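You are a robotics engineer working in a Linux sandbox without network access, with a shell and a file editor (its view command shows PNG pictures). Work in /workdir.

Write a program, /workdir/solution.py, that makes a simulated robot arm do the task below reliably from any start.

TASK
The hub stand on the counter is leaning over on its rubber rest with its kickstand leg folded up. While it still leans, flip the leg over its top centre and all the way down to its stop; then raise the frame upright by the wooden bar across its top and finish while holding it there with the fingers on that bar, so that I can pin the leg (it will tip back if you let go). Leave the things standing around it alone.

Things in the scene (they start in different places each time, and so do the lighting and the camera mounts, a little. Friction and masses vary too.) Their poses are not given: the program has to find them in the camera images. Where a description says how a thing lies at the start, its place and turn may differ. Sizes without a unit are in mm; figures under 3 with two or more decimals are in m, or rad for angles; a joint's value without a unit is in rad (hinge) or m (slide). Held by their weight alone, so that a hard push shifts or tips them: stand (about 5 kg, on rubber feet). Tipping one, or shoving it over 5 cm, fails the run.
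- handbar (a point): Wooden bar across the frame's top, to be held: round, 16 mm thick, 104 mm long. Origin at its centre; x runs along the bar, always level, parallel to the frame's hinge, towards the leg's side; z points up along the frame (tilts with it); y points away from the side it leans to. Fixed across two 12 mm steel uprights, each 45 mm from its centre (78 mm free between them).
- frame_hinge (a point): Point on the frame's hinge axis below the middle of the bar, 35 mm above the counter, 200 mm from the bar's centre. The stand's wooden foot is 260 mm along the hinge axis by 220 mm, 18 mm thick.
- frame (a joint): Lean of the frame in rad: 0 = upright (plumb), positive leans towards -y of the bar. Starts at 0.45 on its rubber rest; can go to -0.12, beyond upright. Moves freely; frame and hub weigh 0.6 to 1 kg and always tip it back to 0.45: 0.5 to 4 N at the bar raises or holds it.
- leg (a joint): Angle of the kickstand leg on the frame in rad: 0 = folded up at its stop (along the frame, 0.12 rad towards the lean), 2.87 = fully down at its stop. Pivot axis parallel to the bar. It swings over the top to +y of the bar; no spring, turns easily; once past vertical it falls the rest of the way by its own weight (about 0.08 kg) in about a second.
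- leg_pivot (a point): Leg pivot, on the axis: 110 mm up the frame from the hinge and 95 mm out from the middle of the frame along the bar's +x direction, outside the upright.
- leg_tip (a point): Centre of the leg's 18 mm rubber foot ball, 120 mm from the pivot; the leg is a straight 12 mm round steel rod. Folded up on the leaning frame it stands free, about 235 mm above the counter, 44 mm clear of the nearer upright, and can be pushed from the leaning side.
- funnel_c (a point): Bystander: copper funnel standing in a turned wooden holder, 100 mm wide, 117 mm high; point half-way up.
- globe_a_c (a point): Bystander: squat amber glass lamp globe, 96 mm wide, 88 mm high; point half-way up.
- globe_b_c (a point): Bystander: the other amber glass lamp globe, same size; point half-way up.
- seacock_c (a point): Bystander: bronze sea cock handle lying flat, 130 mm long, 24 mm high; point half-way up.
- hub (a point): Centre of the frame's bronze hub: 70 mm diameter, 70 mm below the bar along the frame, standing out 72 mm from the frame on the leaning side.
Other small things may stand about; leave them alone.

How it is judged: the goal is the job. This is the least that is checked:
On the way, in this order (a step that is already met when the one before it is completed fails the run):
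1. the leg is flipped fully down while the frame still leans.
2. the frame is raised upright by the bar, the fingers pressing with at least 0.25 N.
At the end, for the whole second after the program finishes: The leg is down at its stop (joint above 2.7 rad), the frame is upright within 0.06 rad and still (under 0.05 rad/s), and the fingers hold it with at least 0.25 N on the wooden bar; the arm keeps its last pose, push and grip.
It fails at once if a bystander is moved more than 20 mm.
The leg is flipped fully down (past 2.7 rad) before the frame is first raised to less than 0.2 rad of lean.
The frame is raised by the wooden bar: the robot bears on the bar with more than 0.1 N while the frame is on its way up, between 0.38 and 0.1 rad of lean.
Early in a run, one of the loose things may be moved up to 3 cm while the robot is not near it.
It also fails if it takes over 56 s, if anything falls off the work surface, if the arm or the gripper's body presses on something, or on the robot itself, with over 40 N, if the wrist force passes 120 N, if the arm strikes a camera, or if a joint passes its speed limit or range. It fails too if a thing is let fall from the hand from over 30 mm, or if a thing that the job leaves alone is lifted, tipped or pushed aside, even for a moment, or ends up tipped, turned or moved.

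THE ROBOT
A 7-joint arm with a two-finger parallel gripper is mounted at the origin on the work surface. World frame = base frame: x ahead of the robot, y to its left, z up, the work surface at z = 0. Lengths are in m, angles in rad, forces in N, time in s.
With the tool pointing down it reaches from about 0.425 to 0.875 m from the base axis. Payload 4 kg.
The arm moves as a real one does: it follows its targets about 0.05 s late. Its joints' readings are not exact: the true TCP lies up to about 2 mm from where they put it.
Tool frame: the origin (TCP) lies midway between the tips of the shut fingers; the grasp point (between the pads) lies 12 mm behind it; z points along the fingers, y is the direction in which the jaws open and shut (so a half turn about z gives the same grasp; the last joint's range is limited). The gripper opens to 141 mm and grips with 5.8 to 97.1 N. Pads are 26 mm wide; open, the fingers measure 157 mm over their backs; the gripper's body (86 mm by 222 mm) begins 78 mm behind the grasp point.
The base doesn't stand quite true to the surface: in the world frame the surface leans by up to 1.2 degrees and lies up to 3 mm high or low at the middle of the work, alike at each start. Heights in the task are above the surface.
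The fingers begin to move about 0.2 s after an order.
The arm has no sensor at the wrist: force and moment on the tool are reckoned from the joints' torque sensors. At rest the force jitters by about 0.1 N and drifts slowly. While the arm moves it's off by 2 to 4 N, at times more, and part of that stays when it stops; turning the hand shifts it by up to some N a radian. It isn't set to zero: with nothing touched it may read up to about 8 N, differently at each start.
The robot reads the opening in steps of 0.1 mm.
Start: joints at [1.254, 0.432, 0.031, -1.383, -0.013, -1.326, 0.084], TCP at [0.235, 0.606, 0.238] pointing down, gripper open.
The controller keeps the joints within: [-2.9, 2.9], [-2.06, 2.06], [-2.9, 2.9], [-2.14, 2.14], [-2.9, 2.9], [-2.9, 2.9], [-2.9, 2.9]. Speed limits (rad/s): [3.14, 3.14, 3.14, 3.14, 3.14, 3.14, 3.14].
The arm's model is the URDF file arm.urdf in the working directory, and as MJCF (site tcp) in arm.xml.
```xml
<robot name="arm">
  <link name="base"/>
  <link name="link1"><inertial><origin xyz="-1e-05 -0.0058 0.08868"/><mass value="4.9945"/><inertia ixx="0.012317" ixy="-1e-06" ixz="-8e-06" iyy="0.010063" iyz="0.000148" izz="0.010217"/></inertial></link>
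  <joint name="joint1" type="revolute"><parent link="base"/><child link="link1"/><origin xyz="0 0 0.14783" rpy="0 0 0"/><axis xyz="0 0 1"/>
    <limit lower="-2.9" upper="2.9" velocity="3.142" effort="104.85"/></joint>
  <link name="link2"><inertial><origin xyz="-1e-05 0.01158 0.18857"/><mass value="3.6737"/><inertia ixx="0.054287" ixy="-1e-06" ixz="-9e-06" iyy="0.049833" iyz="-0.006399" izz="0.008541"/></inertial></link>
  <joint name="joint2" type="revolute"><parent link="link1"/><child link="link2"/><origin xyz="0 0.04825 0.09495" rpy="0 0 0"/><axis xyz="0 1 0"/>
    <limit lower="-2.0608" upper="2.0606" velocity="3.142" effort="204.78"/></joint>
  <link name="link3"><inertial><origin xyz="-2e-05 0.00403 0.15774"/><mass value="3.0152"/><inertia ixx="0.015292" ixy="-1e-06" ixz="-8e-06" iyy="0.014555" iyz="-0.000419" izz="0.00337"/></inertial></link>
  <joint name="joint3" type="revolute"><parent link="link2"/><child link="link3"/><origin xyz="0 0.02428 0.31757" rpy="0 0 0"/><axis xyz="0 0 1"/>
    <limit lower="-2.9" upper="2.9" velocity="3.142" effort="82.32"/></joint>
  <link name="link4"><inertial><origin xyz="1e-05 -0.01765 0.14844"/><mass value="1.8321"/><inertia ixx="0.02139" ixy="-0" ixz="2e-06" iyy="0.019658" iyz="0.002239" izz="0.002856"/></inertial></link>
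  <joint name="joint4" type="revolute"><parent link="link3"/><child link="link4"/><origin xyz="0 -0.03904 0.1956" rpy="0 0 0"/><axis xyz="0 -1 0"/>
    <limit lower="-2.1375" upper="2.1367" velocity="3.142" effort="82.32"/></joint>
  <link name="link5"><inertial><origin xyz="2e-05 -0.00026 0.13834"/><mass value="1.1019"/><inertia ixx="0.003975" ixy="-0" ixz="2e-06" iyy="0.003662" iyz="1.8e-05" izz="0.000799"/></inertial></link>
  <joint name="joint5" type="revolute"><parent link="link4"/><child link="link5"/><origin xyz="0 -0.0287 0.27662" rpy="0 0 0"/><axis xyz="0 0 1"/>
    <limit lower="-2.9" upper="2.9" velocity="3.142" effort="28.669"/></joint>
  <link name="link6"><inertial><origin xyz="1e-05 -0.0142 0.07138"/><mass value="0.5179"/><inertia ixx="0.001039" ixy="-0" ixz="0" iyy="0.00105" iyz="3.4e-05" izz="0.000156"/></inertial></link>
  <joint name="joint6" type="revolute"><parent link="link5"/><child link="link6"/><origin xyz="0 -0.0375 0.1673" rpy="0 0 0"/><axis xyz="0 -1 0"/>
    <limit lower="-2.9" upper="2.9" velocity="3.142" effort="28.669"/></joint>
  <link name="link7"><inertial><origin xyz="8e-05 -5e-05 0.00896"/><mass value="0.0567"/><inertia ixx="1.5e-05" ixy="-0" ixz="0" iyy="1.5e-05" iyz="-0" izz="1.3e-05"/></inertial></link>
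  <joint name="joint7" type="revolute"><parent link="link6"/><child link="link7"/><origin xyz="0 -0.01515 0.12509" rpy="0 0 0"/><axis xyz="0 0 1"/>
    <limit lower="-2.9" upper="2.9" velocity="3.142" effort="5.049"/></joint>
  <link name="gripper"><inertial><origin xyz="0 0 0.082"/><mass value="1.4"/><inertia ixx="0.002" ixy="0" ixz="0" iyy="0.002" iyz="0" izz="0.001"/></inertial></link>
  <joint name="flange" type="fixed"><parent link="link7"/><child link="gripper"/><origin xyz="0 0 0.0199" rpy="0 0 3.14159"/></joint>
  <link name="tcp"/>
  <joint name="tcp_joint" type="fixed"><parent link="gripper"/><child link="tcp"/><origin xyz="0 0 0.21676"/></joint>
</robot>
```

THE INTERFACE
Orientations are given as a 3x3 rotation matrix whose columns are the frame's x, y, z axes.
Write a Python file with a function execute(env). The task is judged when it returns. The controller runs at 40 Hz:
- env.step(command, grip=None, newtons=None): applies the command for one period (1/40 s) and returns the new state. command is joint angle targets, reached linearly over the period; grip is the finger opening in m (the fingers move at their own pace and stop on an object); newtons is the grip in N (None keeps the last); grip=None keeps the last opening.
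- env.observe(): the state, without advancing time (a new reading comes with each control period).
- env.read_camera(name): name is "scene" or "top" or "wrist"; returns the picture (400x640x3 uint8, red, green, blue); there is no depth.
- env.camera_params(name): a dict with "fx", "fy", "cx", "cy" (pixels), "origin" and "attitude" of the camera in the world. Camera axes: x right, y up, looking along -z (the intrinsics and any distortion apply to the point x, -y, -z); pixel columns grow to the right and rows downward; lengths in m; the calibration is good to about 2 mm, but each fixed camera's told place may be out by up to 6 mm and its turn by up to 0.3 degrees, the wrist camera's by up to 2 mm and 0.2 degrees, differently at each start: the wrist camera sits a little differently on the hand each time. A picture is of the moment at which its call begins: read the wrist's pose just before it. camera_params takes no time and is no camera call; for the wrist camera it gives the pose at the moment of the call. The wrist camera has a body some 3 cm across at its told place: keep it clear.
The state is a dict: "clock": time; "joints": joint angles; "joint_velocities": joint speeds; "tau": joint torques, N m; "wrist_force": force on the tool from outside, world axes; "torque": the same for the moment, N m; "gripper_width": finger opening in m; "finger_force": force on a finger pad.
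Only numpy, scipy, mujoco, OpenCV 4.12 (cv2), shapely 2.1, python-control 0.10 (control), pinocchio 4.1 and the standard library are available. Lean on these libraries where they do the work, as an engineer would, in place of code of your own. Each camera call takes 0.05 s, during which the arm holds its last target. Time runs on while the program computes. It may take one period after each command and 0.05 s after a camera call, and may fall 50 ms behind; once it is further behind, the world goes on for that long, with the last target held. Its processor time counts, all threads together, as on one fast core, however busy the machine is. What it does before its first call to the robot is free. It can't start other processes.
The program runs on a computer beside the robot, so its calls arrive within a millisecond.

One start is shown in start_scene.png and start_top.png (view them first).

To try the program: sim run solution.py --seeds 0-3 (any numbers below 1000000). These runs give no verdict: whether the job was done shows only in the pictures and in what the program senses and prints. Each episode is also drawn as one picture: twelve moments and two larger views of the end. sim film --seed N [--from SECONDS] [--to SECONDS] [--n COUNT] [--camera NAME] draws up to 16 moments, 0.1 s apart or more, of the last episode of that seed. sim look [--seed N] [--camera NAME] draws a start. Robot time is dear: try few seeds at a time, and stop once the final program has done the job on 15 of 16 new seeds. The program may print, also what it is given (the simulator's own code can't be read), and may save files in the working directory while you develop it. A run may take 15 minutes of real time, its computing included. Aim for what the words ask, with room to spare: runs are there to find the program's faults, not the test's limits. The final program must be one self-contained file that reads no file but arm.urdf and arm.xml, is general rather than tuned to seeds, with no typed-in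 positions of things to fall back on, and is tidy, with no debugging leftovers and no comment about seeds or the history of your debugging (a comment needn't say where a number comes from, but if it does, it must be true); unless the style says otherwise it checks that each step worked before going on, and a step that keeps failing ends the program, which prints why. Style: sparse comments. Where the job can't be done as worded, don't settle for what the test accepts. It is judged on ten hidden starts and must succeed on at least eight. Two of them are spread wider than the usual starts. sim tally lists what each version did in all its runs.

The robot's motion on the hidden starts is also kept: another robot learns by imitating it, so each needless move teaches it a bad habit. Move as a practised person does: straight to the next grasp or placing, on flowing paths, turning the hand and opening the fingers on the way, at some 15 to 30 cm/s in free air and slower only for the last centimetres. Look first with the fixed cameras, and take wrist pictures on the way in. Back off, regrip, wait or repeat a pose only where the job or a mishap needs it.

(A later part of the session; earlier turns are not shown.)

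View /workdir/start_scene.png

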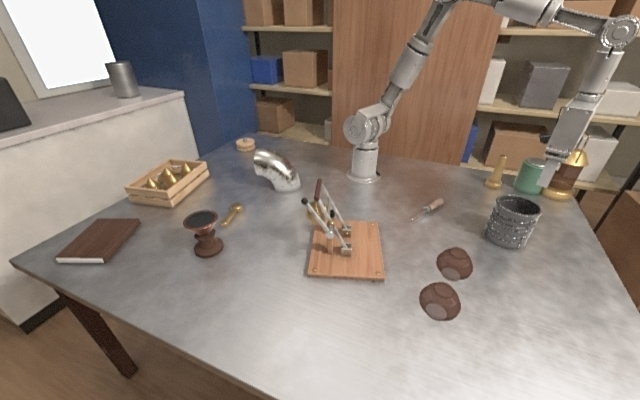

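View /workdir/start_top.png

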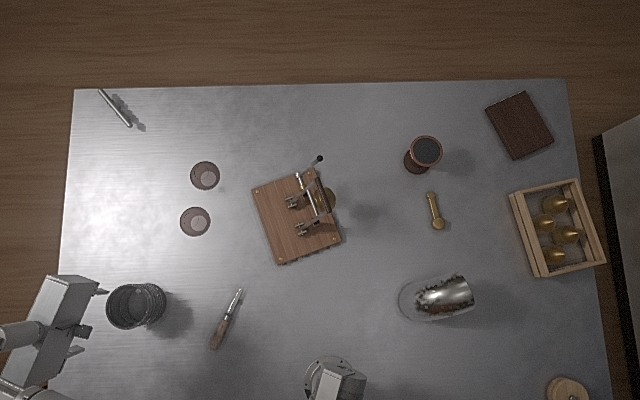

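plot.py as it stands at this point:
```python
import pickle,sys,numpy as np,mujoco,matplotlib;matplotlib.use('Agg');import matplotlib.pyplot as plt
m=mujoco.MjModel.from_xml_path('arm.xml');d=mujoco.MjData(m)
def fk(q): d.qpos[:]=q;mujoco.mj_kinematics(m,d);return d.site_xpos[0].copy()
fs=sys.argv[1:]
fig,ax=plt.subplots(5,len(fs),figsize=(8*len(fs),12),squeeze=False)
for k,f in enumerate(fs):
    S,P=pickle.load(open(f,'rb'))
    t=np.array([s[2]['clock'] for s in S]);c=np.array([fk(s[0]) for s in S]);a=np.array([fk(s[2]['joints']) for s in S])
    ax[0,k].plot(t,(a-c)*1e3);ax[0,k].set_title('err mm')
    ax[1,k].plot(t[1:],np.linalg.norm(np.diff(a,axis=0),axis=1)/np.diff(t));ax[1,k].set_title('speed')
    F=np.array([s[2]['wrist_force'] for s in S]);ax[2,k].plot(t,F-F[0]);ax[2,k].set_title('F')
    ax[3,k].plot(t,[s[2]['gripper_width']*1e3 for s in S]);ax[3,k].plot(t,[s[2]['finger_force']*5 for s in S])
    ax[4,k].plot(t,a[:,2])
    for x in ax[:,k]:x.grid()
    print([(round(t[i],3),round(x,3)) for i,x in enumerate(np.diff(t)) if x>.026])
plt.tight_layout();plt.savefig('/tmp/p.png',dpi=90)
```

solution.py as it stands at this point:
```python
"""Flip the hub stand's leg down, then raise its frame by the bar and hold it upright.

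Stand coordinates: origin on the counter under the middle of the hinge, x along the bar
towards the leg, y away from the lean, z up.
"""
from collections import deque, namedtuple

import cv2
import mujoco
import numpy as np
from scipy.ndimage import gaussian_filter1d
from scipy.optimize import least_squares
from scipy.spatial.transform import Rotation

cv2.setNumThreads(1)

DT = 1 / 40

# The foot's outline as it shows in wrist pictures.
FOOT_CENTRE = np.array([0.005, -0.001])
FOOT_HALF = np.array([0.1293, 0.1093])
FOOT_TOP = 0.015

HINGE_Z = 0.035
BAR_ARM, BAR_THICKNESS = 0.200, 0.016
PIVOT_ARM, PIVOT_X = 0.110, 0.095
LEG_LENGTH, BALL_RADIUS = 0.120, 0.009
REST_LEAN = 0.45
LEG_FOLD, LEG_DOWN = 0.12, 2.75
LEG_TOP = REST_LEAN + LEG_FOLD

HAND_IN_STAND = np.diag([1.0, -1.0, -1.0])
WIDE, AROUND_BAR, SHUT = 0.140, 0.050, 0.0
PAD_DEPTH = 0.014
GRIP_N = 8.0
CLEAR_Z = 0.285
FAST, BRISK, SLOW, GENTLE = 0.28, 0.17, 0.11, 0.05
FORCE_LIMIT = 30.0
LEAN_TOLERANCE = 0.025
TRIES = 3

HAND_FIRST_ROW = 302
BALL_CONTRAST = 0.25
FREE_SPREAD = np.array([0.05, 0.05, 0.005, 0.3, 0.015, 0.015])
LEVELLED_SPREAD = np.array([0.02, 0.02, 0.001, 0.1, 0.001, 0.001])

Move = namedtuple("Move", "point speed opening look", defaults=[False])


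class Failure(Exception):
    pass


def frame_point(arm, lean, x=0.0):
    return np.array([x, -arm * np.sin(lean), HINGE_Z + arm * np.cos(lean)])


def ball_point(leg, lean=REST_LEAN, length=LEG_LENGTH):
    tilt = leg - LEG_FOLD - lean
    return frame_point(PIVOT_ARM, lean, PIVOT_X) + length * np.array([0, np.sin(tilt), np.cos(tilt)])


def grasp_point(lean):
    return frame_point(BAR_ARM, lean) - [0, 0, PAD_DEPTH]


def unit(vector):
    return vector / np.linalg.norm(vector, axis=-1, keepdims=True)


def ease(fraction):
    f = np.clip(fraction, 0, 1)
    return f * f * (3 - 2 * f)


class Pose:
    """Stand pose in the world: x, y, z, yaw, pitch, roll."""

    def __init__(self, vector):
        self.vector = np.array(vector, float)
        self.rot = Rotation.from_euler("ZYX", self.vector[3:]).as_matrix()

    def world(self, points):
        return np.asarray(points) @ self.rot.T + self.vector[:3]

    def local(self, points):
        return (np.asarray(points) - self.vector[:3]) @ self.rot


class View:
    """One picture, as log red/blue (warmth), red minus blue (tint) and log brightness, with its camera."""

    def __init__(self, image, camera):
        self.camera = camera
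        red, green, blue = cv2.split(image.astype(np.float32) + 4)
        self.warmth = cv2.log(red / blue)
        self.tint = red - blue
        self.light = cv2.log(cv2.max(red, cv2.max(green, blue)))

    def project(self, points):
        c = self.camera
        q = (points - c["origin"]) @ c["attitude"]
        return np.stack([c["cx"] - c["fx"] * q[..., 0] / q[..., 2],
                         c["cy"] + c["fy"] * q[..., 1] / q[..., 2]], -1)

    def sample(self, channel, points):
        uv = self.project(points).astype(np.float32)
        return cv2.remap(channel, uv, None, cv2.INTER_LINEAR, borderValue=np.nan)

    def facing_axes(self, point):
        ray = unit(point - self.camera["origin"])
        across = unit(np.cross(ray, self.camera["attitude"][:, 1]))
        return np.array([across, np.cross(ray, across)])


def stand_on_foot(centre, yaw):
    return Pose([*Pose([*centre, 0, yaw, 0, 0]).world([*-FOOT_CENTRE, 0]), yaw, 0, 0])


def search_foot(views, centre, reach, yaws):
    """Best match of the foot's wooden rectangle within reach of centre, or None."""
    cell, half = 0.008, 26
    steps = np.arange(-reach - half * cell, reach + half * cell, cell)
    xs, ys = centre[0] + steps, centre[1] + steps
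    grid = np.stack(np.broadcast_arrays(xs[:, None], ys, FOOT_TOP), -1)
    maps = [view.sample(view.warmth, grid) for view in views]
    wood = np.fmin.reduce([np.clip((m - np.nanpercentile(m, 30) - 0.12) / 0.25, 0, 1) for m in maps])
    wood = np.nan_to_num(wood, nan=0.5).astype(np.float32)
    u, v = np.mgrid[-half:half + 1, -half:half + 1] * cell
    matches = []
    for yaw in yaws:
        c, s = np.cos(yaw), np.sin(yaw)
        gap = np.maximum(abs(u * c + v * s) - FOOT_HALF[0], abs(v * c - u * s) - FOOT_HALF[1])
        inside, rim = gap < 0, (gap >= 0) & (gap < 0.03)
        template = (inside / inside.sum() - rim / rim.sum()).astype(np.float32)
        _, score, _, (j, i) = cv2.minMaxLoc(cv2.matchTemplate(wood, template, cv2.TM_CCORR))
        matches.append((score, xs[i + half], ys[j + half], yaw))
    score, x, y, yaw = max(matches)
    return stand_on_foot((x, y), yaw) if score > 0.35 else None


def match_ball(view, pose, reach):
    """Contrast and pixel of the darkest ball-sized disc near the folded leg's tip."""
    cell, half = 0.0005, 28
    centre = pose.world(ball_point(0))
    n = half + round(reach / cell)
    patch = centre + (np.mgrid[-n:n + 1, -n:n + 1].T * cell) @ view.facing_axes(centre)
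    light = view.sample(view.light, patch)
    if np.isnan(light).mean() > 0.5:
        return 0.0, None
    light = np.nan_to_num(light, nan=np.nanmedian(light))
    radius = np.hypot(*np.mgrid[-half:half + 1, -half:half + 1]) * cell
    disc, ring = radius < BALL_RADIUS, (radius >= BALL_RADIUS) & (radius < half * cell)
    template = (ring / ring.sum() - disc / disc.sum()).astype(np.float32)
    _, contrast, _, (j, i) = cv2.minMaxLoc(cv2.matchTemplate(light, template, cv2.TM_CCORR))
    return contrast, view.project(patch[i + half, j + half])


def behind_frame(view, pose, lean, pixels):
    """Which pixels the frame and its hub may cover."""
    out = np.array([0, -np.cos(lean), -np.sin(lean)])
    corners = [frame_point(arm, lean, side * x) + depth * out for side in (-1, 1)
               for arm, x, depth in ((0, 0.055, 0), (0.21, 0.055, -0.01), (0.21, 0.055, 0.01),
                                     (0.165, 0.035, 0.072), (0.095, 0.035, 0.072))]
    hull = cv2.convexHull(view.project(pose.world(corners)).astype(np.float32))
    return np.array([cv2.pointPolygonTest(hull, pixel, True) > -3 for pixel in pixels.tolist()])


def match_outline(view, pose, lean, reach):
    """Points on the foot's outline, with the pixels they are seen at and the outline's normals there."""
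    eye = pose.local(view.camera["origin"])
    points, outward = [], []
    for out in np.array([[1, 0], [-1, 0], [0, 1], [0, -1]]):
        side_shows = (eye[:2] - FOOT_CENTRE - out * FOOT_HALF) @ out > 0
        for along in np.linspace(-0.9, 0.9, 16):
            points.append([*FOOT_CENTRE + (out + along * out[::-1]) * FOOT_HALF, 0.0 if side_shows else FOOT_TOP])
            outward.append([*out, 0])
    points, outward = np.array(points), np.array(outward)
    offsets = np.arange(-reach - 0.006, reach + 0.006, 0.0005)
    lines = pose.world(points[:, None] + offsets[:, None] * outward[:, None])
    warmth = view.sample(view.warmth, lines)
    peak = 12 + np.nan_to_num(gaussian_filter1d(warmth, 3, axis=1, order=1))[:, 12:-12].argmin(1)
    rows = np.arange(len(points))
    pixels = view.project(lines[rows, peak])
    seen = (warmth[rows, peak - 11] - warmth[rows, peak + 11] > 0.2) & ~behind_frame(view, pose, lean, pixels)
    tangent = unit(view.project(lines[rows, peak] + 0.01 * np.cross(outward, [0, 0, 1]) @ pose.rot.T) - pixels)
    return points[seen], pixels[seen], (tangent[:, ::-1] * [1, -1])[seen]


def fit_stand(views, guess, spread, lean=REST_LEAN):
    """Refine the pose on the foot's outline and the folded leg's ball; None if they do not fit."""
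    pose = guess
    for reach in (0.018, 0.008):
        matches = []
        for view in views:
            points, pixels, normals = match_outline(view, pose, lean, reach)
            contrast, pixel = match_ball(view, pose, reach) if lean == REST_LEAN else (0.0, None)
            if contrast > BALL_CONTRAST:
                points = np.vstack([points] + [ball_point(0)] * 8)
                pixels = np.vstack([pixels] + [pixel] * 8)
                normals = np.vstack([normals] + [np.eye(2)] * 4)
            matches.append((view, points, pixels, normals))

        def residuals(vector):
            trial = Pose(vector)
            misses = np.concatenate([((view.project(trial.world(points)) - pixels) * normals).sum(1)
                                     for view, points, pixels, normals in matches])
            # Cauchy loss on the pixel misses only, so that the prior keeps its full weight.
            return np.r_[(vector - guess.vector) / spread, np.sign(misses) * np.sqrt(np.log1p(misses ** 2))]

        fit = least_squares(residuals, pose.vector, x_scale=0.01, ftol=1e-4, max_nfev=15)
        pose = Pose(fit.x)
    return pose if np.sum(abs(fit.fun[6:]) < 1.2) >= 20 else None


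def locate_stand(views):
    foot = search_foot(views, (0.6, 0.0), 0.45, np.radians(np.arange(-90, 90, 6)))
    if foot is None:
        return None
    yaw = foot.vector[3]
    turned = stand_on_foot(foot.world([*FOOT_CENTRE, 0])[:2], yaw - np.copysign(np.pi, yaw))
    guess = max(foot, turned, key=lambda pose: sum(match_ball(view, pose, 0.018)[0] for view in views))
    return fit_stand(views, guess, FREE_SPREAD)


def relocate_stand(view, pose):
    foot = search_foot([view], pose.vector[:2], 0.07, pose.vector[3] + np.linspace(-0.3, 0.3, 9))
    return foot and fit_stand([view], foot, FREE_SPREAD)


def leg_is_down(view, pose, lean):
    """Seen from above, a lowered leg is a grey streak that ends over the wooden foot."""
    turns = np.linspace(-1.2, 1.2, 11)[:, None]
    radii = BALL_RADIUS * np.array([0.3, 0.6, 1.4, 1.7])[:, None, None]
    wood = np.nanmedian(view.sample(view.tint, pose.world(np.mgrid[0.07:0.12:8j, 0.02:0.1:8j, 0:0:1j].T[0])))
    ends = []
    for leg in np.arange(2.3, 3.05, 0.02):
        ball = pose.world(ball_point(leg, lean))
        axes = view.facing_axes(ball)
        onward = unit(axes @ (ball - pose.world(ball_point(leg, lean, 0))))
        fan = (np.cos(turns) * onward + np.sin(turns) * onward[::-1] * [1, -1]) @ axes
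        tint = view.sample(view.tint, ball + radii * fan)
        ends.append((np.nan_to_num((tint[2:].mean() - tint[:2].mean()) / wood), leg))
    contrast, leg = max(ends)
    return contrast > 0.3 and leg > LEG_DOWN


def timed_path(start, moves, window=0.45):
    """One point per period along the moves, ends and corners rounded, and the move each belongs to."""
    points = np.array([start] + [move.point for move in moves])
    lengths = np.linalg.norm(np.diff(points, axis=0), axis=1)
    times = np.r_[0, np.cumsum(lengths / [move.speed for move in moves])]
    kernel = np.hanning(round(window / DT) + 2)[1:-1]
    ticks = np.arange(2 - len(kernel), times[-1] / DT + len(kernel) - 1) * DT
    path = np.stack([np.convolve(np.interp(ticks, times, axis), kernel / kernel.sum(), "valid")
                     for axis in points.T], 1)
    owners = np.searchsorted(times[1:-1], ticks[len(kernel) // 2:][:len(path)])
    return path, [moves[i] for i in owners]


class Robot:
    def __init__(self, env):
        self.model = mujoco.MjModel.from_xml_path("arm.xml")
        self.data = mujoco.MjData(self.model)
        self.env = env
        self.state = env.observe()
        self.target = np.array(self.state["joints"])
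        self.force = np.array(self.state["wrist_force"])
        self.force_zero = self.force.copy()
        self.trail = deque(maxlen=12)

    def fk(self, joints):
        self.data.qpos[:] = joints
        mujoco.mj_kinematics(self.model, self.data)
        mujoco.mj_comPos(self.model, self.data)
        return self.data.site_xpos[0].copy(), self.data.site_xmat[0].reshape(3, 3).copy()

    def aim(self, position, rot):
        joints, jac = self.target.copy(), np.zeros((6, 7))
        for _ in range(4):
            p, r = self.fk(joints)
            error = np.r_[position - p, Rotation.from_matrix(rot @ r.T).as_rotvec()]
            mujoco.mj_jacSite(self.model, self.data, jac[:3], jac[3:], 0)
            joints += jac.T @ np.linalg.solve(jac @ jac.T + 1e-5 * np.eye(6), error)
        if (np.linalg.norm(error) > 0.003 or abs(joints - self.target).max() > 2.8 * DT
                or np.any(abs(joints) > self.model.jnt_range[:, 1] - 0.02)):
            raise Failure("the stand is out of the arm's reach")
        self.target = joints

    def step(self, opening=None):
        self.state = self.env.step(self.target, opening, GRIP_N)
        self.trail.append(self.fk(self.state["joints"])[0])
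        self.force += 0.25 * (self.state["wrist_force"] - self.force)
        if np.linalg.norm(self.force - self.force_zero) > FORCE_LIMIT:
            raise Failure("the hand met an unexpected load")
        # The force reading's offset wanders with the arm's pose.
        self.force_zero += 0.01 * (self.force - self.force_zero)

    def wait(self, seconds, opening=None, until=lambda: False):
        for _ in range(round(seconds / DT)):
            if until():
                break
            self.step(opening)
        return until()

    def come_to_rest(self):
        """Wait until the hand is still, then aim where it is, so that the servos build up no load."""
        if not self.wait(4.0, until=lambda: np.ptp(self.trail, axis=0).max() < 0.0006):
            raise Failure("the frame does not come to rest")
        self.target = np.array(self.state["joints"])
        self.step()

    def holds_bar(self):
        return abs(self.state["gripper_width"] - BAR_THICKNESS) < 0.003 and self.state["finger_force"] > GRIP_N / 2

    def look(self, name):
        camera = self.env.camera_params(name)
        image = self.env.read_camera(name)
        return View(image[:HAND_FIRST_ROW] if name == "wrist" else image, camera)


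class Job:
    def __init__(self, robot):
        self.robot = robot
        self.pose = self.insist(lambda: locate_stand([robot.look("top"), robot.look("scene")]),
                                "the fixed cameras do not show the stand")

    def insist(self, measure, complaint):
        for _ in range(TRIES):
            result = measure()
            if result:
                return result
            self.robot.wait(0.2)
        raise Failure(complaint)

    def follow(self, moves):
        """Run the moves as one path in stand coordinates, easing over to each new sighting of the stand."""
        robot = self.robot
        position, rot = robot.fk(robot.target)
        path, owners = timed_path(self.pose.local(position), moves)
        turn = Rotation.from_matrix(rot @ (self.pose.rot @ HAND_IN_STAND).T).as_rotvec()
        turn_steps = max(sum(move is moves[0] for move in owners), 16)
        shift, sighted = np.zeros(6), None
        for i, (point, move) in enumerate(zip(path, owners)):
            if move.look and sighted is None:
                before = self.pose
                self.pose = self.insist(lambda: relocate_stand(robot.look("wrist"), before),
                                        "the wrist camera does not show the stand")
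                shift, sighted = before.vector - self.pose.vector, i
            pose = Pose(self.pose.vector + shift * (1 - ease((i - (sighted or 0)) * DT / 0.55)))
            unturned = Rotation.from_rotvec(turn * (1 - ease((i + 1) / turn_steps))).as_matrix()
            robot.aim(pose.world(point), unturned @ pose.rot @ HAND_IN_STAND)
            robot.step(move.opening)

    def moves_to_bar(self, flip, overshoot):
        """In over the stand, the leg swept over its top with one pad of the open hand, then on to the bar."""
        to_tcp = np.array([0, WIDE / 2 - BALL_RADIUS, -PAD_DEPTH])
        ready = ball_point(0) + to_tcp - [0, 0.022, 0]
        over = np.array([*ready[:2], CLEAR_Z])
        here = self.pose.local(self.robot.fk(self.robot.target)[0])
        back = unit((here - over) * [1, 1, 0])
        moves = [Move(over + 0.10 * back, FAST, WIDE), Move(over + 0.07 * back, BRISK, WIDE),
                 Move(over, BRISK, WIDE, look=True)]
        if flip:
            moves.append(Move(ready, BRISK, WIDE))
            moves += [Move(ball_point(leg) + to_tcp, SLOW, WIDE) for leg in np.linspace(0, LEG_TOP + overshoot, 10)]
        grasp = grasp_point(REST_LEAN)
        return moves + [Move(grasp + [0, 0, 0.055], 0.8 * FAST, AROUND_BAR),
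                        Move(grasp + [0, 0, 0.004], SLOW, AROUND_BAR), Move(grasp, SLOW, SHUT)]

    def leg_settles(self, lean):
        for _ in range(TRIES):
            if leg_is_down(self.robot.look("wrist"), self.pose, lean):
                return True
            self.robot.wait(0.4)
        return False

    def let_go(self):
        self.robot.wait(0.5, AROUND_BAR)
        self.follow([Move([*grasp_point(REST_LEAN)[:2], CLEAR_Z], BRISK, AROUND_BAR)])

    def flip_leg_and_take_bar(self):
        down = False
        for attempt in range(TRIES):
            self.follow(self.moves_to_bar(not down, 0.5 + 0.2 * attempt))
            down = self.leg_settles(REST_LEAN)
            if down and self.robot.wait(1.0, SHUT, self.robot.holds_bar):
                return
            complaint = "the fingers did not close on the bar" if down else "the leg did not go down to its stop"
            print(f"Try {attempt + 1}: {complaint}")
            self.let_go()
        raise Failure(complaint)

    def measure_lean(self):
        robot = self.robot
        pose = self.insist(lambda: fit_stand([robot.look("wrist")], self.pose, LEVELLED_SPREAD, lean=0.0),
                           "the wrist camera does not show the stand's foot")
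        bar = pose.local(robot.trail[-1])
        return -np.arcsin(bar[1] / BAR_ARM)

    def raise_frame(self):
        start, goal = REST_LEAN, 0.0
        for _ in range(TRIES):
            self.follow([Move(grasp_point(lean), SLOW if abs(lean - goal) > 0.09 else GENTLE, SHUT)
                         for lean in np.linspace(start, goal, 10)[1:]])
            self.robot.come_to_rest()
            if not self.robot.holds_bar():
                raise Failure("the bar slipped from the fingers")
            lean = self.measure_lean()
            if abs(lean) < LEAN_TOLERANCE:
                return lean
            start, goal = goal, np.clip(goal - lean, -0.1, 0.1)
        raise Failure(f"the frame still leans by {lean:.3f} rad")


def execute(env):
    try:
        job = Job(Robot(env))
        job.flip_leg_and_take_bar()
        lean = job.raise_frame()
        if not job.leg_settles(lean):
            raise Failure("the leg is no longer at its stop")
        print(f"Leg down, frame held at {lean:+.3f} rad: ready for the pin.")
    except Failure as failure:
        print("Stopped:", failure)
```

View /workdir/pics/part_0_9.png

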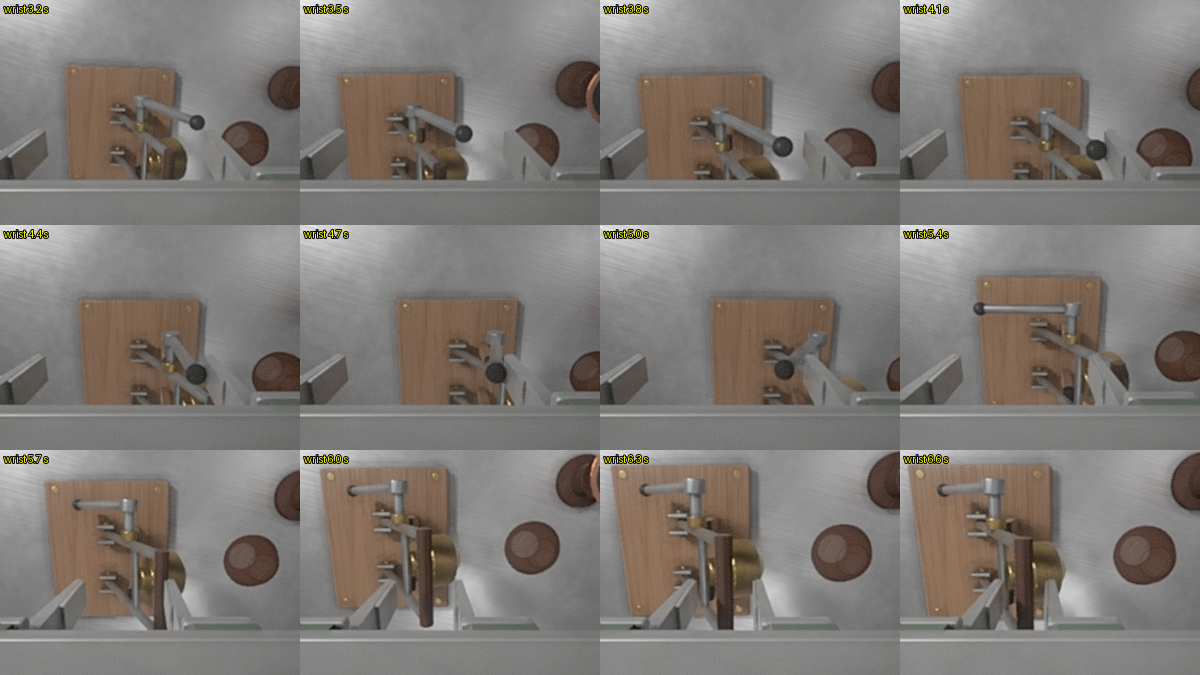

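```bash
cd /workdir; cat solution.py wrap.txt > dev.py; sim run dev.py --seeds 100-107 > /tmp/out; grep -v drawn /tmp/out | grep -v -e printed -e data/ | cut -c1-140 | sed 's/(forces.*limit)//'; python ev.py $(grep -o 'data/r_.*pkl' /tmp/out)
```

View /tmp/m.png

```text
seed 100: ran (10.95 s)
  peaks : {'wrist_N': 9.84, 'joint_speed': 0.19}
    Leg down, frame held at +0.004 rad: ready for the pin.
    returned at 8.65
    after: max mm/s 0.41 drift mm 0.01 minff 8.0
    clock 9.65 width 0.015708 ff 8.000644370913506
seed 101: ran (10.92 s)
  peaks : {'wrist_N': 7.75, 'joint_speed': 0.16}
    Leg down, frame held at -0.010 rad: ready for the pin.
    returned at 8.625
    after: max mm/s 5.03 drift mm 0.05 minff 8.0
    clock 9.625 width 0.015708 ff 7.992293536663055
seed 102: ran (10.4 s)
  peaks : {'wrist_N': 6.17, 'joint_speed': 0.14}
    Leg down, frame held at -0.001 rad: ready for the pin.
    returned at 8.1
    after: max mm/s 0.38 drift mm 0.02 minff 8.0
    clock 9.1 width 0.015708 ff 8.000038415193558
seed 103: ran (11.27 s)
  peaks : {'wrist_N': 6.32, 'joint_speed': 0.21}
    Leg down, frame held at -0.001 rad: ready for the pin.
    returned at 8.975
    after: max mm/s 0.43 drift mm 0.01 minff 8.0
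    clock 9.975 width 0.015708 ff 8.000174313783646
seed 104: ran (10.75 s)
  peaks : {'wrist_N': 7.34, 'joint_speed': 0.16}
    Leg down, frame held at -0.002 rad: ready for the pin.
    returned at 8.45
    after: max mm/s 0.46 drift mm 0.02 minff 8.0
    clock 9.45 width 0.015708 ff 7.99991637468338
seed 105: ran (10.85 s)
  peaks : {'wrist_N': 8.87, 'joint_speed': 0.16}
    Leg down, frame held at -0.005 rad: ready for the pin.
    returned at 8.55
    after: max mm/s 4.82 drift mm 0.97 minff 8.0
    clock 9.55 width 0.015708 ff 8.004020154476166
seed 106: ran (11.1 s)
  peaks : {'wrist_N': 6.53, 'joint_speed': 0.18}
    Leg down, frame held at -0.009 rad: ready for the pin.
    returned at 8.8
    after: max mm/s 1.92 drift mm 0.20 minff 8.0
    clock 9.8 width 0.015708 ff 7.998233288526535
seed 107: ran (11.5 s)
  peaks : {'wrist_N': 6.66, 'joint_speed': 0.17}
    Leg down, frame held at -0.002 rad: ready for the pin.
    returned at 9.2
    after: max mm/s 0.60 drift mm 0.01 minff 8.0
    clock 10.2 width 0.015708 ff 7.995266765356064
8 run
66471521 [ 0.526  0.015 -0.004 -0.757  0.014 -0.   ] fixed-wrist [-3. -6.  6.] end [-1.5  2.2] ball 0.65 flip 1.1/0.1 n 48 40 (0.01, 2.84) (0.88, 2.86) (0.64, 2.86) 4
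71761894 [ 0.544 -0.005  0.     0.412  0.015  0.012] fixed-wrist [ 2. -3. -2.] end [0.2 0.1] ball 1.02 flip 2.2/0.2 n 36 40 (0.02, 2.64) (1.03, 2.88) (0.81, 2.86) 4
68148415 [ 0.499  0.149 -0.001  0.416  0.014  0.008] fixed-wrist [ 6.  1. 12.] end [-0.1 -0.1] ball 1.25 flip 1.7/0.0 n 37 40 (0.02, 2.5) (1.04, 2.88) (0.78, 2.86) 4
74111757 [ 0.422 -0.133 -0.002 -0.303  0.016  0.005] fixed-wrist [ 3.  8. -0.] end [-0.2 -0. ] ball 0.74 flip 1.8/0.2 n 38 41 (0.18, 3.0) (0.88, 2.88) (0.7, 2.86) 4
72297946 [ 0.47   0.05   0.    -0.17   0.013  0.001] fixed-wrist [-4.  0. -2.] end [-0.6  0.1] ball 0.89 flip 2.3/0.0 n 38 40 (0.0, 2.52) (1.06, 2.88) (0.77, 2.86) 4
73271934 [ 0.586  0.088  0.001 -0.156  0.013 -0.002] fixed-wrist [ 4.  6. 17.] end [-0.9  1.5] ball 1.50 flip 2.2/0.0 n 48 41 (0.04, 2.9) (1.02, 2.88) (0.78, 2.86) 4
63198329 [ 0.468 -0.098  0.002  0.272  0.015  0.009] fixed-wrist [-0. -6.  0.] end [-0.1 -0.4] ball 0.71 flip 2.0/0.2 n 36 40 (0.02, 2.82) (1.04, 2.88) (0.72, 2.86) 4
65094767 [ 0.55  -0.071 -0.003  0.012  0.011  0.009] fixed-wrist [ 2. -8. -4.] end [-0.5 -0. ] ball 1.31 flip 1.8/0.1 n 37 41 (0.03, 2.98) (1.08, 2.88) (0.82, 2.86) 4
```

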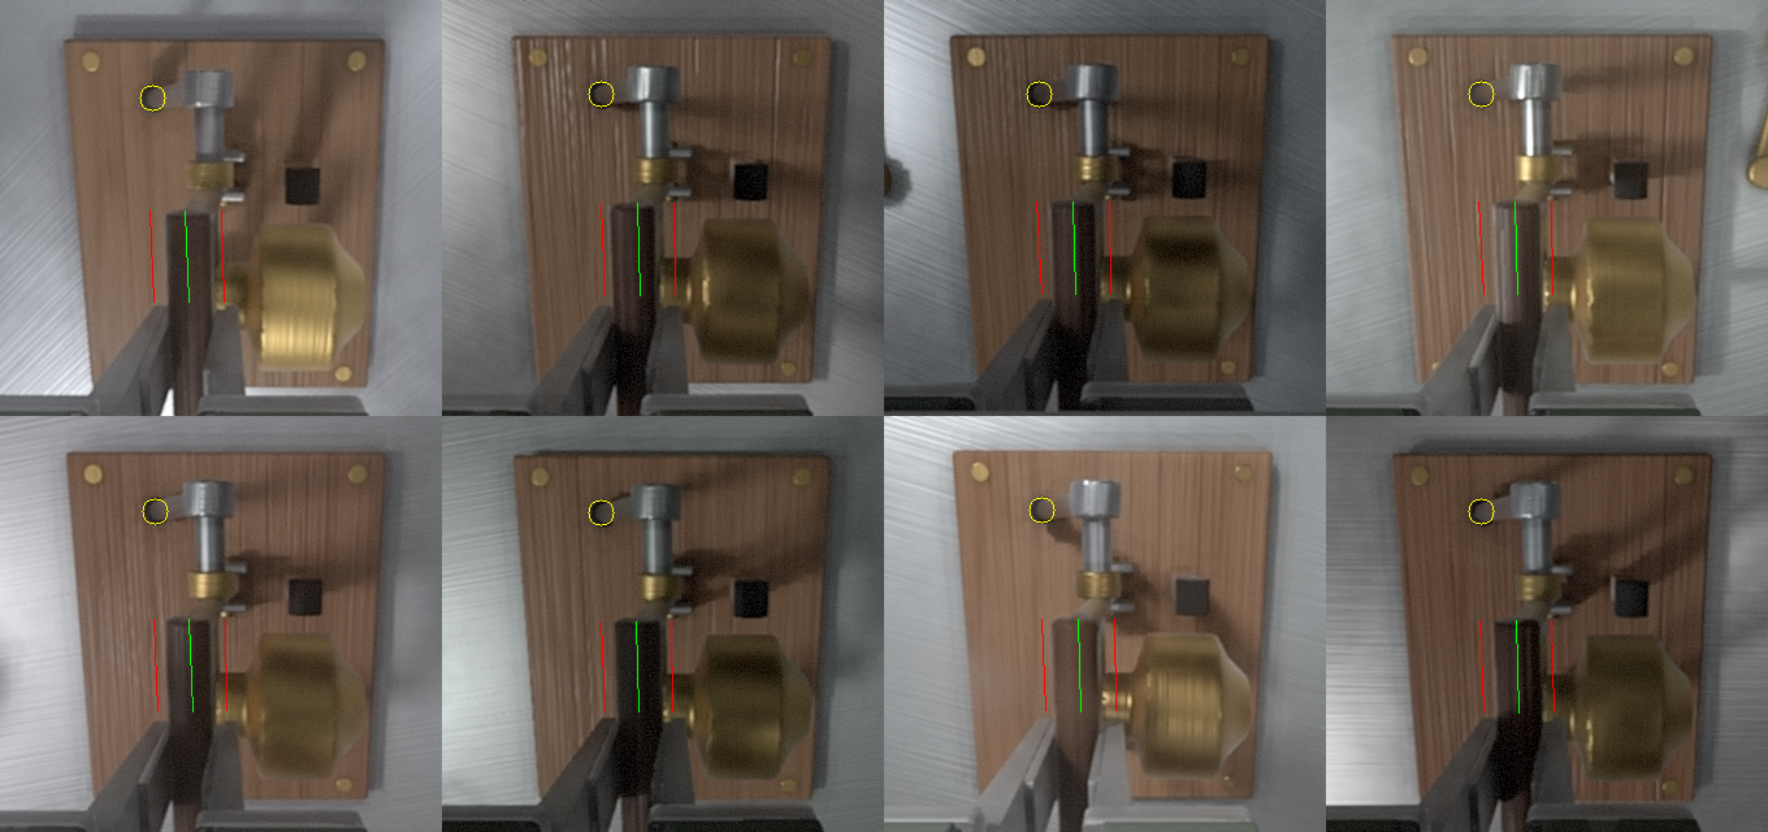

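```bash
cd /workdir; cat > /tmp/e.py <<'E'
import pickle,sys,numpy as np,mujoco,matplotlib;matplotlib.use('Agg');import matplotlib.pyplot as plt
m=mujoco.MjModel.from_xml_path('arm.xml');d=mujoco.MjData(m)
def fk(q): d.qpos[:]=q;mujoco.mj_kinematics(m,d);return d.site_xpos[0].copy()
fs=sys.argv[1:]
fig,ax=plt.subplots(3,len(fs),figsize=(6*len(fs),10),squeeze=False)
for k,f in enumerate(fs):
    S,P=pickle.load(open(f,'rb'));S=S[-75:]
    t=np.array([s[2]['clock'] for s in S]);c=np.array([fk(s[0]) for s in S]);a=np.array([fk(s[2]['joints']) for s in S])
    ax[0,k].plot(t,(a-a[-1])*1e3,'.-');ax[0,k].set_prop_cycle(None);ax[0,k].plot(t,(c-a[-1])*1e3,'--');ax[0,k].set_ylim(-4,4)
    ax[1,k].plot(t,[(s[2]['joints']-s[0])*1e3 for s in S]);ax[1,k].set_ylim(-8,8);ax[1,k].legend(list('1234567'))
    ax[2,k].plot(t,[s[2]['wrist_force'] for s in S])
    for x in ax[:,k]:x.grid()
plt.tight_layout();plt.savefig('/tmp/p.png',dpi=90)
E
python /tmp/e.py data/r_71761894.pkl data/r_73271934.pkl data/r_63198329.pkl
```

View /tmp/p.png

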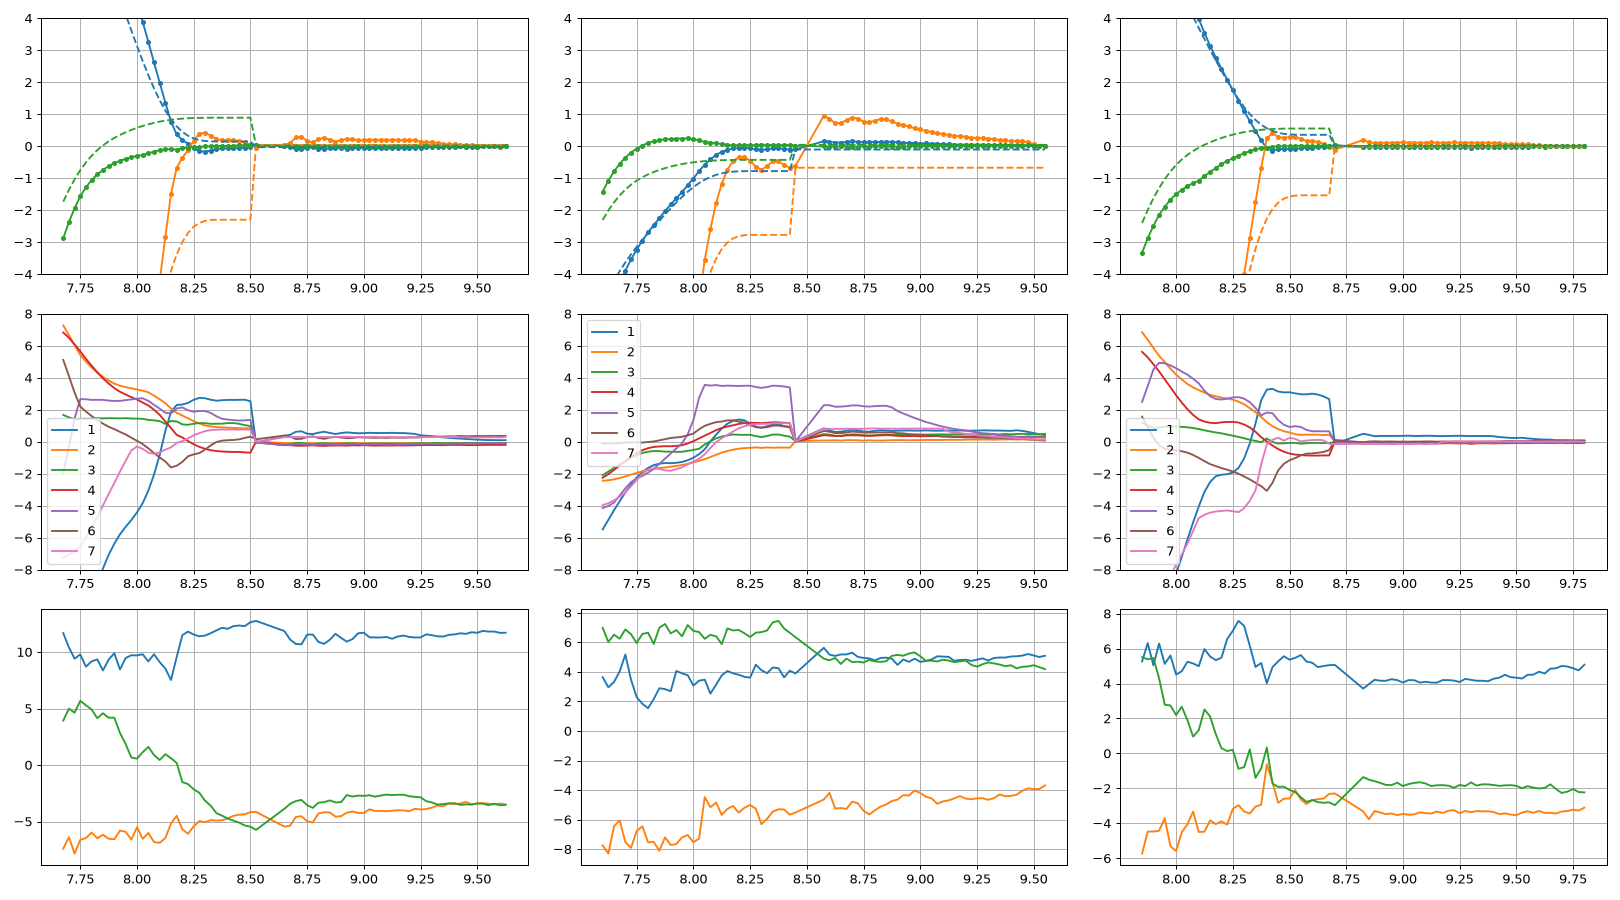

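```bash
cd /workdir; python - <<'E'
s=open('solution.py').read()
i=s.index('    def come_to_rest');j=s.index('    def holds_bar')
s=s[:i]+'''    def await_stillness(self, wander):
        if not self.wait(4.0, until=lambda: np.ptp(self.trail, axis=0).max() < wander):
            raise Failure("the frame does not come to rest")

    def come_to_rest(self):
        """Ease the target onto the halted hand, so that the servos build up no load on the bar."""
        self.await_stillness(0.001)
        start, gap = self.target, self.state["joints"] - self.target
        for fraction in ease(np.linspace(0.1, 1.4, 14)):
            self.target = start + fraction * gap
            self.step()
        self.await_stillness(0.0002)

'''+s[j:]
open('solution.py','w').write(s)
E
cat solution.py wrap.txt > dev.py; sim run dev.py --seeds 101,105 | grep -e after -e Leg -e returned -e Stop; sim run dev.py --seeds 200-207 > /tmp/out; grep -v drawn /tmp/out | grep -v -e printed -e data/ -e clock| cut -c1-140 | sed 's/(forces.*limit)//'; python ev.py $(grep -o 'data/r_.*pkl' /tmp/out)
```

View /tmp/m.png

```text
    Leg down, frame held at -0.010 rad: ready for the pin.
    returned at 8.925
    after: max mm/s 0.48 drift mm 0.01 minff 8.0
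    Leg down, frame held at -0.009 rad: ready for the pin.
    returned at 9.0
    after: max mm/s 1.73 drift mm 0.45 minff 8.0
seed 200: ran (11.17 s)
  peaks : {'wrist_N': 8.31, 'joint_speed': 0.16}
    Leg down, frame held at +0.008 rad: ready for the pin.
    returned at 8.875
    after: max mm/s 0.60 drift mm 0.02 minff 8.0
seed 201: ran (11.05 s)
  peaks : {'wrist_N': 8.46, 'joint_speed': 0.16}
    Leg down, frame held at -0.002 rad: ready for the pin.
    returned at 8.75
    after: max mm/s 0.44 drift mm 0.01 minff 8.0
seed 202: ran (11.32 s)
  peaks : {'wrist_N': 7.64, 'joint_speed': 0.17}
    Leg down, frame held at -0.002 rad: ready for the pin.
    returned at 9.025
    after: max mm/s 0.62 drift mm 0.02 minff 8.0
seed 203: ran (10.87 s)
  peaks : {'wrist_N': 7.22, 'joint_speed': 0.18}
    Leg down, frame held at +0.003 rad: ready for the pin.
    returned at 8.575
    after: max mm/s 0.40 drift mm 0.01 minff 8.0
seed 204: ran (11.15 s)
  peaks : {'wrist_N': 8.53, 'joint_speed': 0.16}
    Leg down, frame held at -0.004 rad: ready for the pin.
    returned at 8.85
    after: max mm/s 0.40 drift mm 0.00 minff 8.0
seed 205: ran (11.77 s)
  peaks : {'wrist_N': 11.08, 'joint_speed': 0.2}
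    Leg down, frame held at +0.001 rad: ready for the pin.
    returned at 9.475
    after: max mm/s 0.64 drift mm 0.02 minff 8.0
seed 206: ran (11.17 s)
  peaks : {'wrist_N': 6.52, 'joint_speed': 0.16}
    Leg down, frame held at +0.005 rad: ready for the pin.
    returned at 8.875
    after: max mm/s 1.35 drift mm 0.21 minff 8.0
seed 207: ran (11.65 s)
  peaks : {'wrist_N': 7.4, 'joint_speed': 0.18}
    Leg down, frame held at -0.003 rad: ready for the pin.
    returned at 9.35
    after: max mm/s 0.71 drift mm 0.02 minff 8.0
8 run
73169904 [ 0.52   0.093 -0.     0.087  0.017  0.004] fixed-wrist [-5. -3. -1.] end [-1.2  1.8] ball 0.89 flip 2.2/0.0 n 38 40 (0.01, 2.86) (1.08, 2.86) (0.77, 2.84) 4
76294472 [ 0.493  0.046 -0.001  0.11   0.011  0.005] fixed-wrist [1. 1. 4.] end [-0.7 -0. ] ball 1.80 flip 2.4/0.4 n 37 40 (-0.03, 3.04) (0.81, 2.88) (0.77, 2.86) 4
75917355 [ 0.515 -0.017 -0.004  0.032  0.014  0.009] fixed-wrist [ 4. -5.  4.] end [-0.2  0. ] ball 1.34 flip 2.2/0.1 n 37 41 (0.14, 3.0) (1.0, 2.86) (0.79, 2.86) 4
77574406 [ 0.48   0.106 -0.    -0.401  0.013 -0.003] fixed-wrist [ 2.  6. -5.] end [-0.9  1.3] ball 1.02 flip 1.6/0.1 n 50 41 (0.01, 2.66) (1.01, 2.9) (0.8, 2.86) 4
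76970850 [ 0.564  0.078 -0.003 -0.071  0.013  0.007] fixed-wrist [ 5. -6.  3.] end [-0.4  0.2] ball 1.22 flip 2.2/0.0 n 38 40 (0.01, 3.04) (1.03, 2.88) (0.81, 2.86) 4
74517766 [ 0.512 -0.144  0.    -0.299  0.015 -0.001] fixed-wrist [-1.  1.  6.] end [-0.6  0.7] ball 1.36 flip 2.2/0.1 n 49 40 (0.02, 2.66) (1.05, 2.88) (0.82, 2.86) 4
71823177 [ 0.546  0.04  -0.004  0.218  0.012  0.011] fixed-wrist [-1.  1.  6.] end [-1.   1.4] ball 1.20 flip 1.7/0.4 n 37 40 (0.07, 2.52) (1.14, 2.86) (0.75, 2.84) 4
80579625 [ 0.611 -0.062 -0.004 -0.328  0.015  0.006] fixed-wrist [-6. -2.  8.] end [-0.7 -0.1] ball 1.44 flip 2.1/0.1 n 50 39 (0.01, 2.76) (1.05, 2.88) (0.78, 2.86) 4
```

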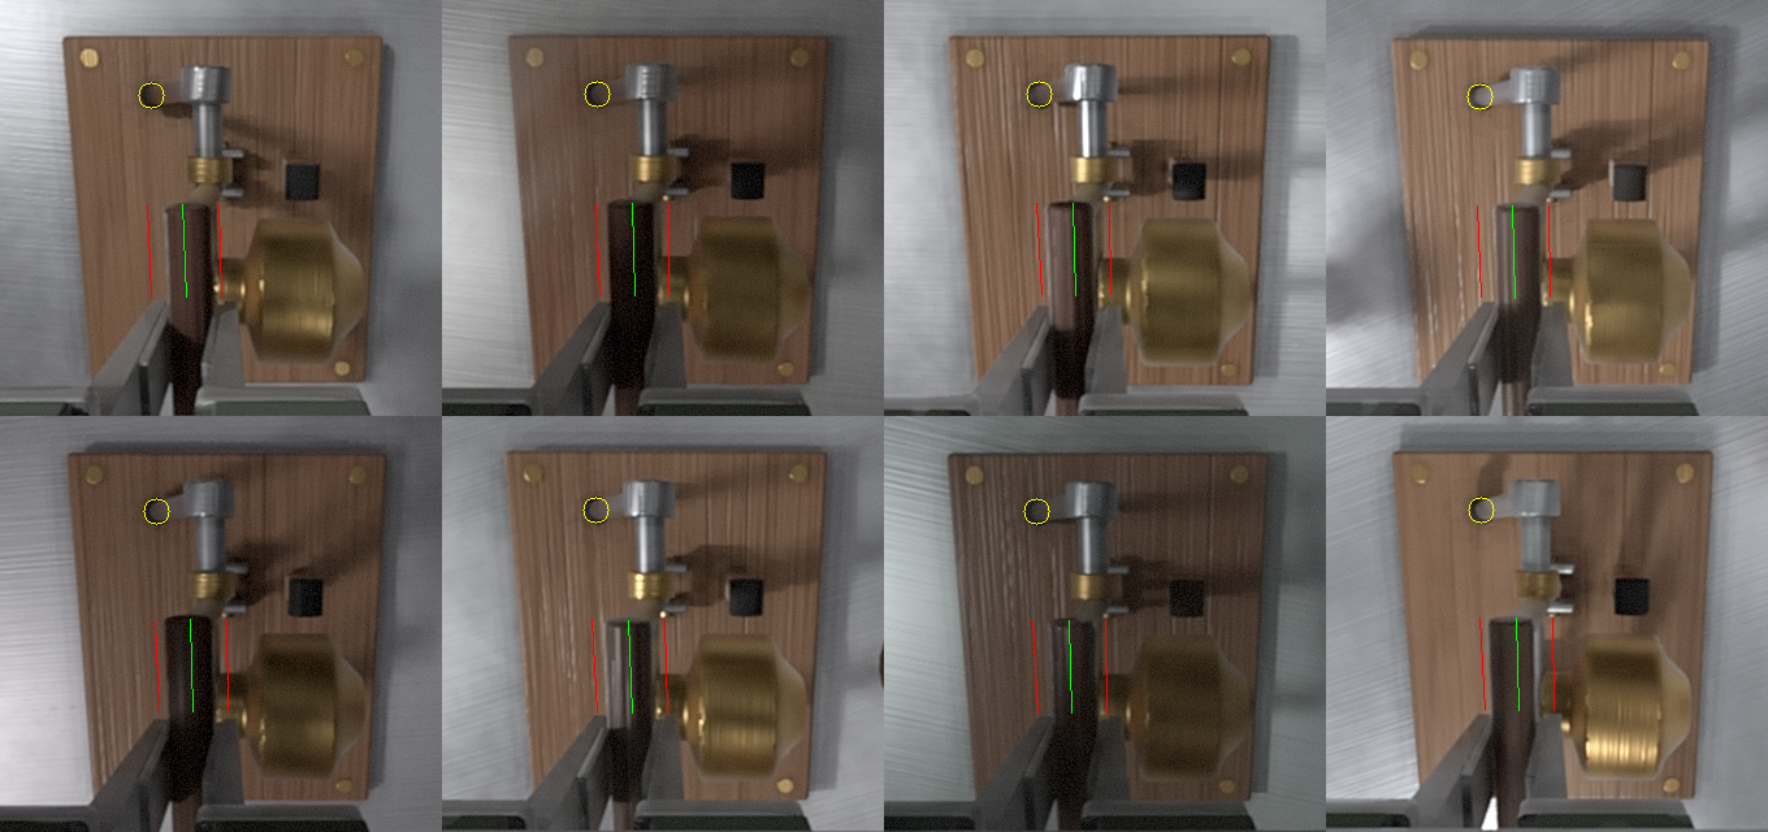

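```bash
cd /workdir; sim run solution.py --seeds 208-215 > /tmp/out; grep -v -e drawn -e printed /tmp/out | sed 's/(forces.*limit)//'; python - <<'E'
import re,cv2,numpy as np
fs=re.findall(r'picture: (\S+)',open('/tmp/out').read())
T=[]
for f in fs:
    i=cv2.imread(f);T.append(np.hstack([i[:225,:300],i[450:675,900:],cv2.resize(i[675:,:600],(300,225))]))
cv2.imwrite('/tmp/m.png',np.vstack([np.hstack(T[i:i+2]) for i in range(0,8,2)]))
E
sim tally
```

View /tmp/m.png

```text
seed 208: ran (9.97 s)
  peaks : {'wrist_N': 7.77, 'joint_speed': 0.15}
    Leg down, frame held at -0.005 rad: ready for the pin.
seed 209: ran (9.97 s)
  peaks : {'wrist_N': 9.47, 'joint_speed': 0.16}
    Leg down, frame held at -0.001 rad: ready for the pin.
seed 210: ran (10.15 s)
  peaks : {'wrist_N': 9.58, 'joint_speed': 0.17}
    Leg down, frame held at +0.005 rad: ready for the pin.
seed 211: ran (10.25 s)
  peaks : {'wrist_N': 8.06, 'joint_speed': 0.16}
    Leg down, frame held at -0.006 rad: ready for the pin.
seed 212: ran (11.2 s)
  peaks : {'wrist_N': 6.66, 'joint_speed': 0.18}
    Leg down, frame held at -0.014 rad: ready for the pin.
seed 213: ran (10.37 s)
  peaks : {'wrist_N': 7.33, 'joint_speed': 0.16}
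    Leg down, frame held at -0.005 rad: ready for the pin.
seed 214: ran (10.47 s)
  peaks : {'wrist_N': 9.75, 'joint_speed': 0.16}
    Leg down, frame held at -0.006 rad: ready for the pin.
seed 215: ran (10.7 s)
  peaks : {'wrist_N': 8.65, 'joint_speed': 0.17}
    Leg down, frame held at -0.013 rad: ready for the pin.
8 run
version 1, cap.py: 6 runs, on seeds 0-5; peak wrist force 1 N, highest fall 0 mm, largest shift of a thing to be left alone 0 mm
version 2, dev.py: 2 runs, on seeds 0-1; peak wrist force 15 N, highest fall 0 mm, largest shift of a thing to be left alone 0 mm
version 3, dev.py: 4 runs, on seeds 1-4; peak wrist force 14 N, highest fall 0 mm, largest shift of a thing to be left alone 0 mm
version 4, dev.py: 4 runs, on seeds 3,5-7; peak wrist force 13 N, highest fall 0 mm, largest shift of a thing to be left alone 0 mm
version 5, dev2.py: 2 runs, on seeds 8-9; peak wrist force 7 N, highest fall 0 mm, largest shift of a thing to be left alone 0 mm
version 6, dev3.py: 1 runs, on seeds 10; peak wrist force 8 N, highest fall 0 mm, largest shift of a thing to be left alone 0 mm
version 7, dev.py: 8 runs, on seeds 100-107; peak wrist force 10 N, highest fall 0 mm, largest shift of a thing to be left alone 0 mm
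version 8, dev.py: 10 runs, on seeds 101,105,200-207; peak wrist force 11 N, highest fall 0 mm, largest shift of a thing to be left alone 0 mm
version 9, solution.py as it stands: 8 runs, on seeds 208-215; peak wrist force 10 N, highest fall 0 mm, largest shift of a thing to be left alone 0 mm
```

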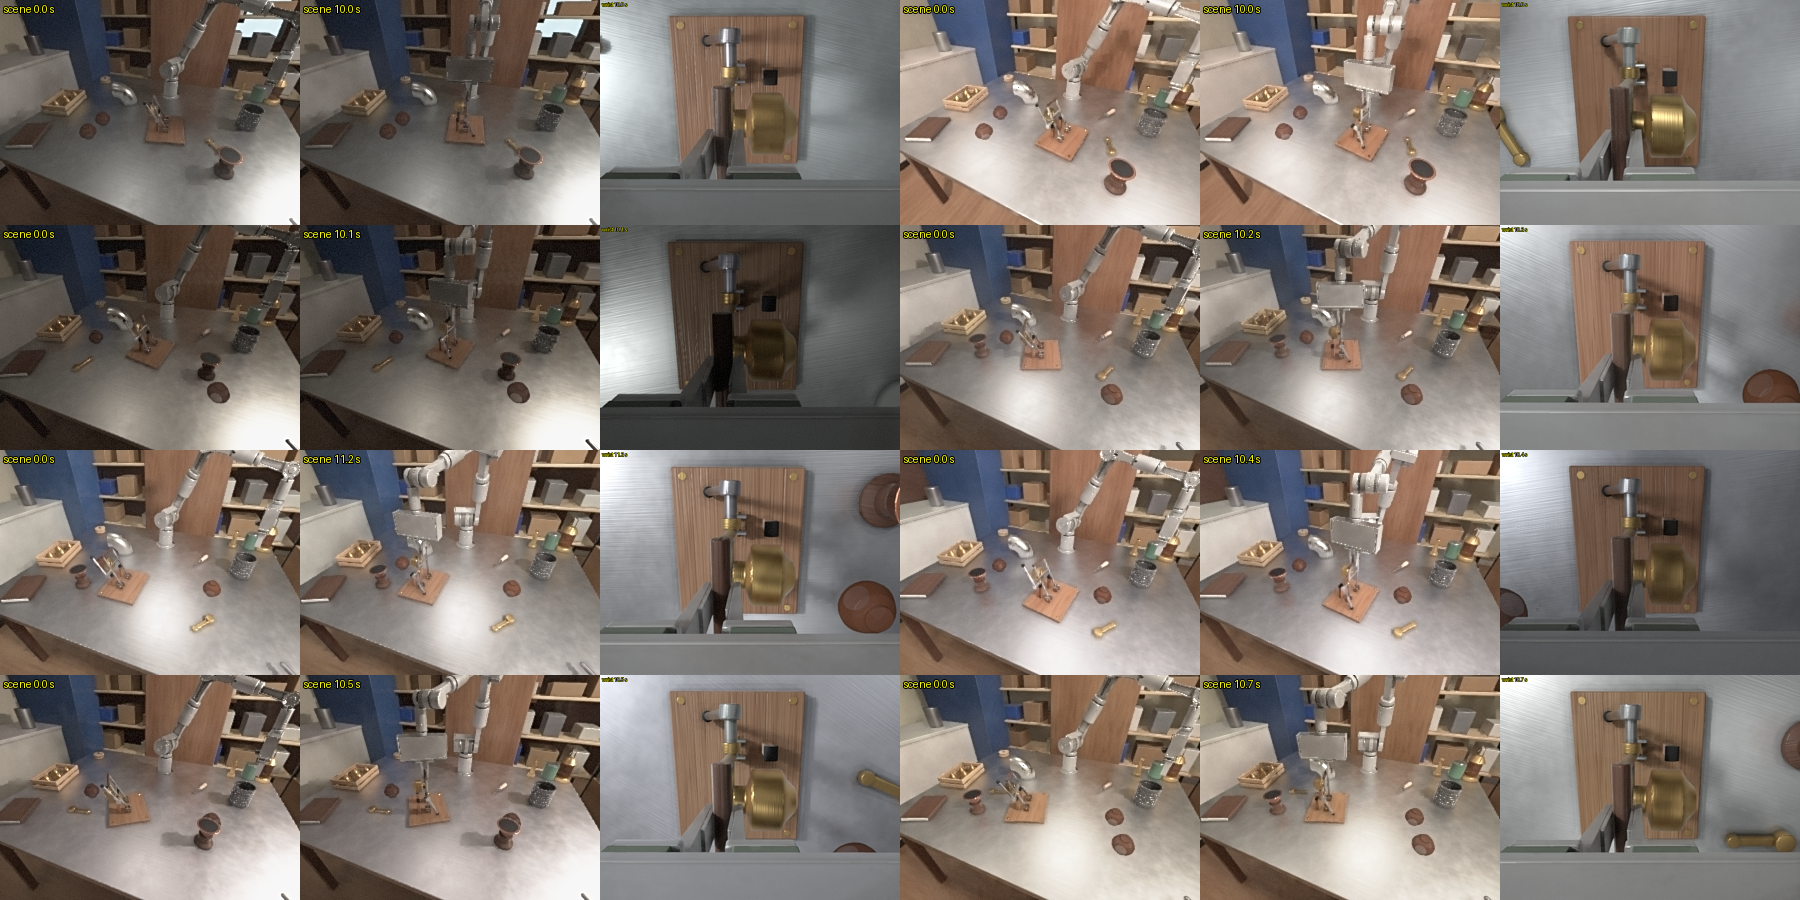

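```bash
cd /workdir; mkdir -p dev; mv cap.py per.py dev.py dev2.py dev3.py ev.py plot.py wrap.txt data dev/; rm -rf __pycache__; ls
```

```text
arm.urdf
arm.xml
dev
pics
solution.py
start_scene.png
start_top.png
```

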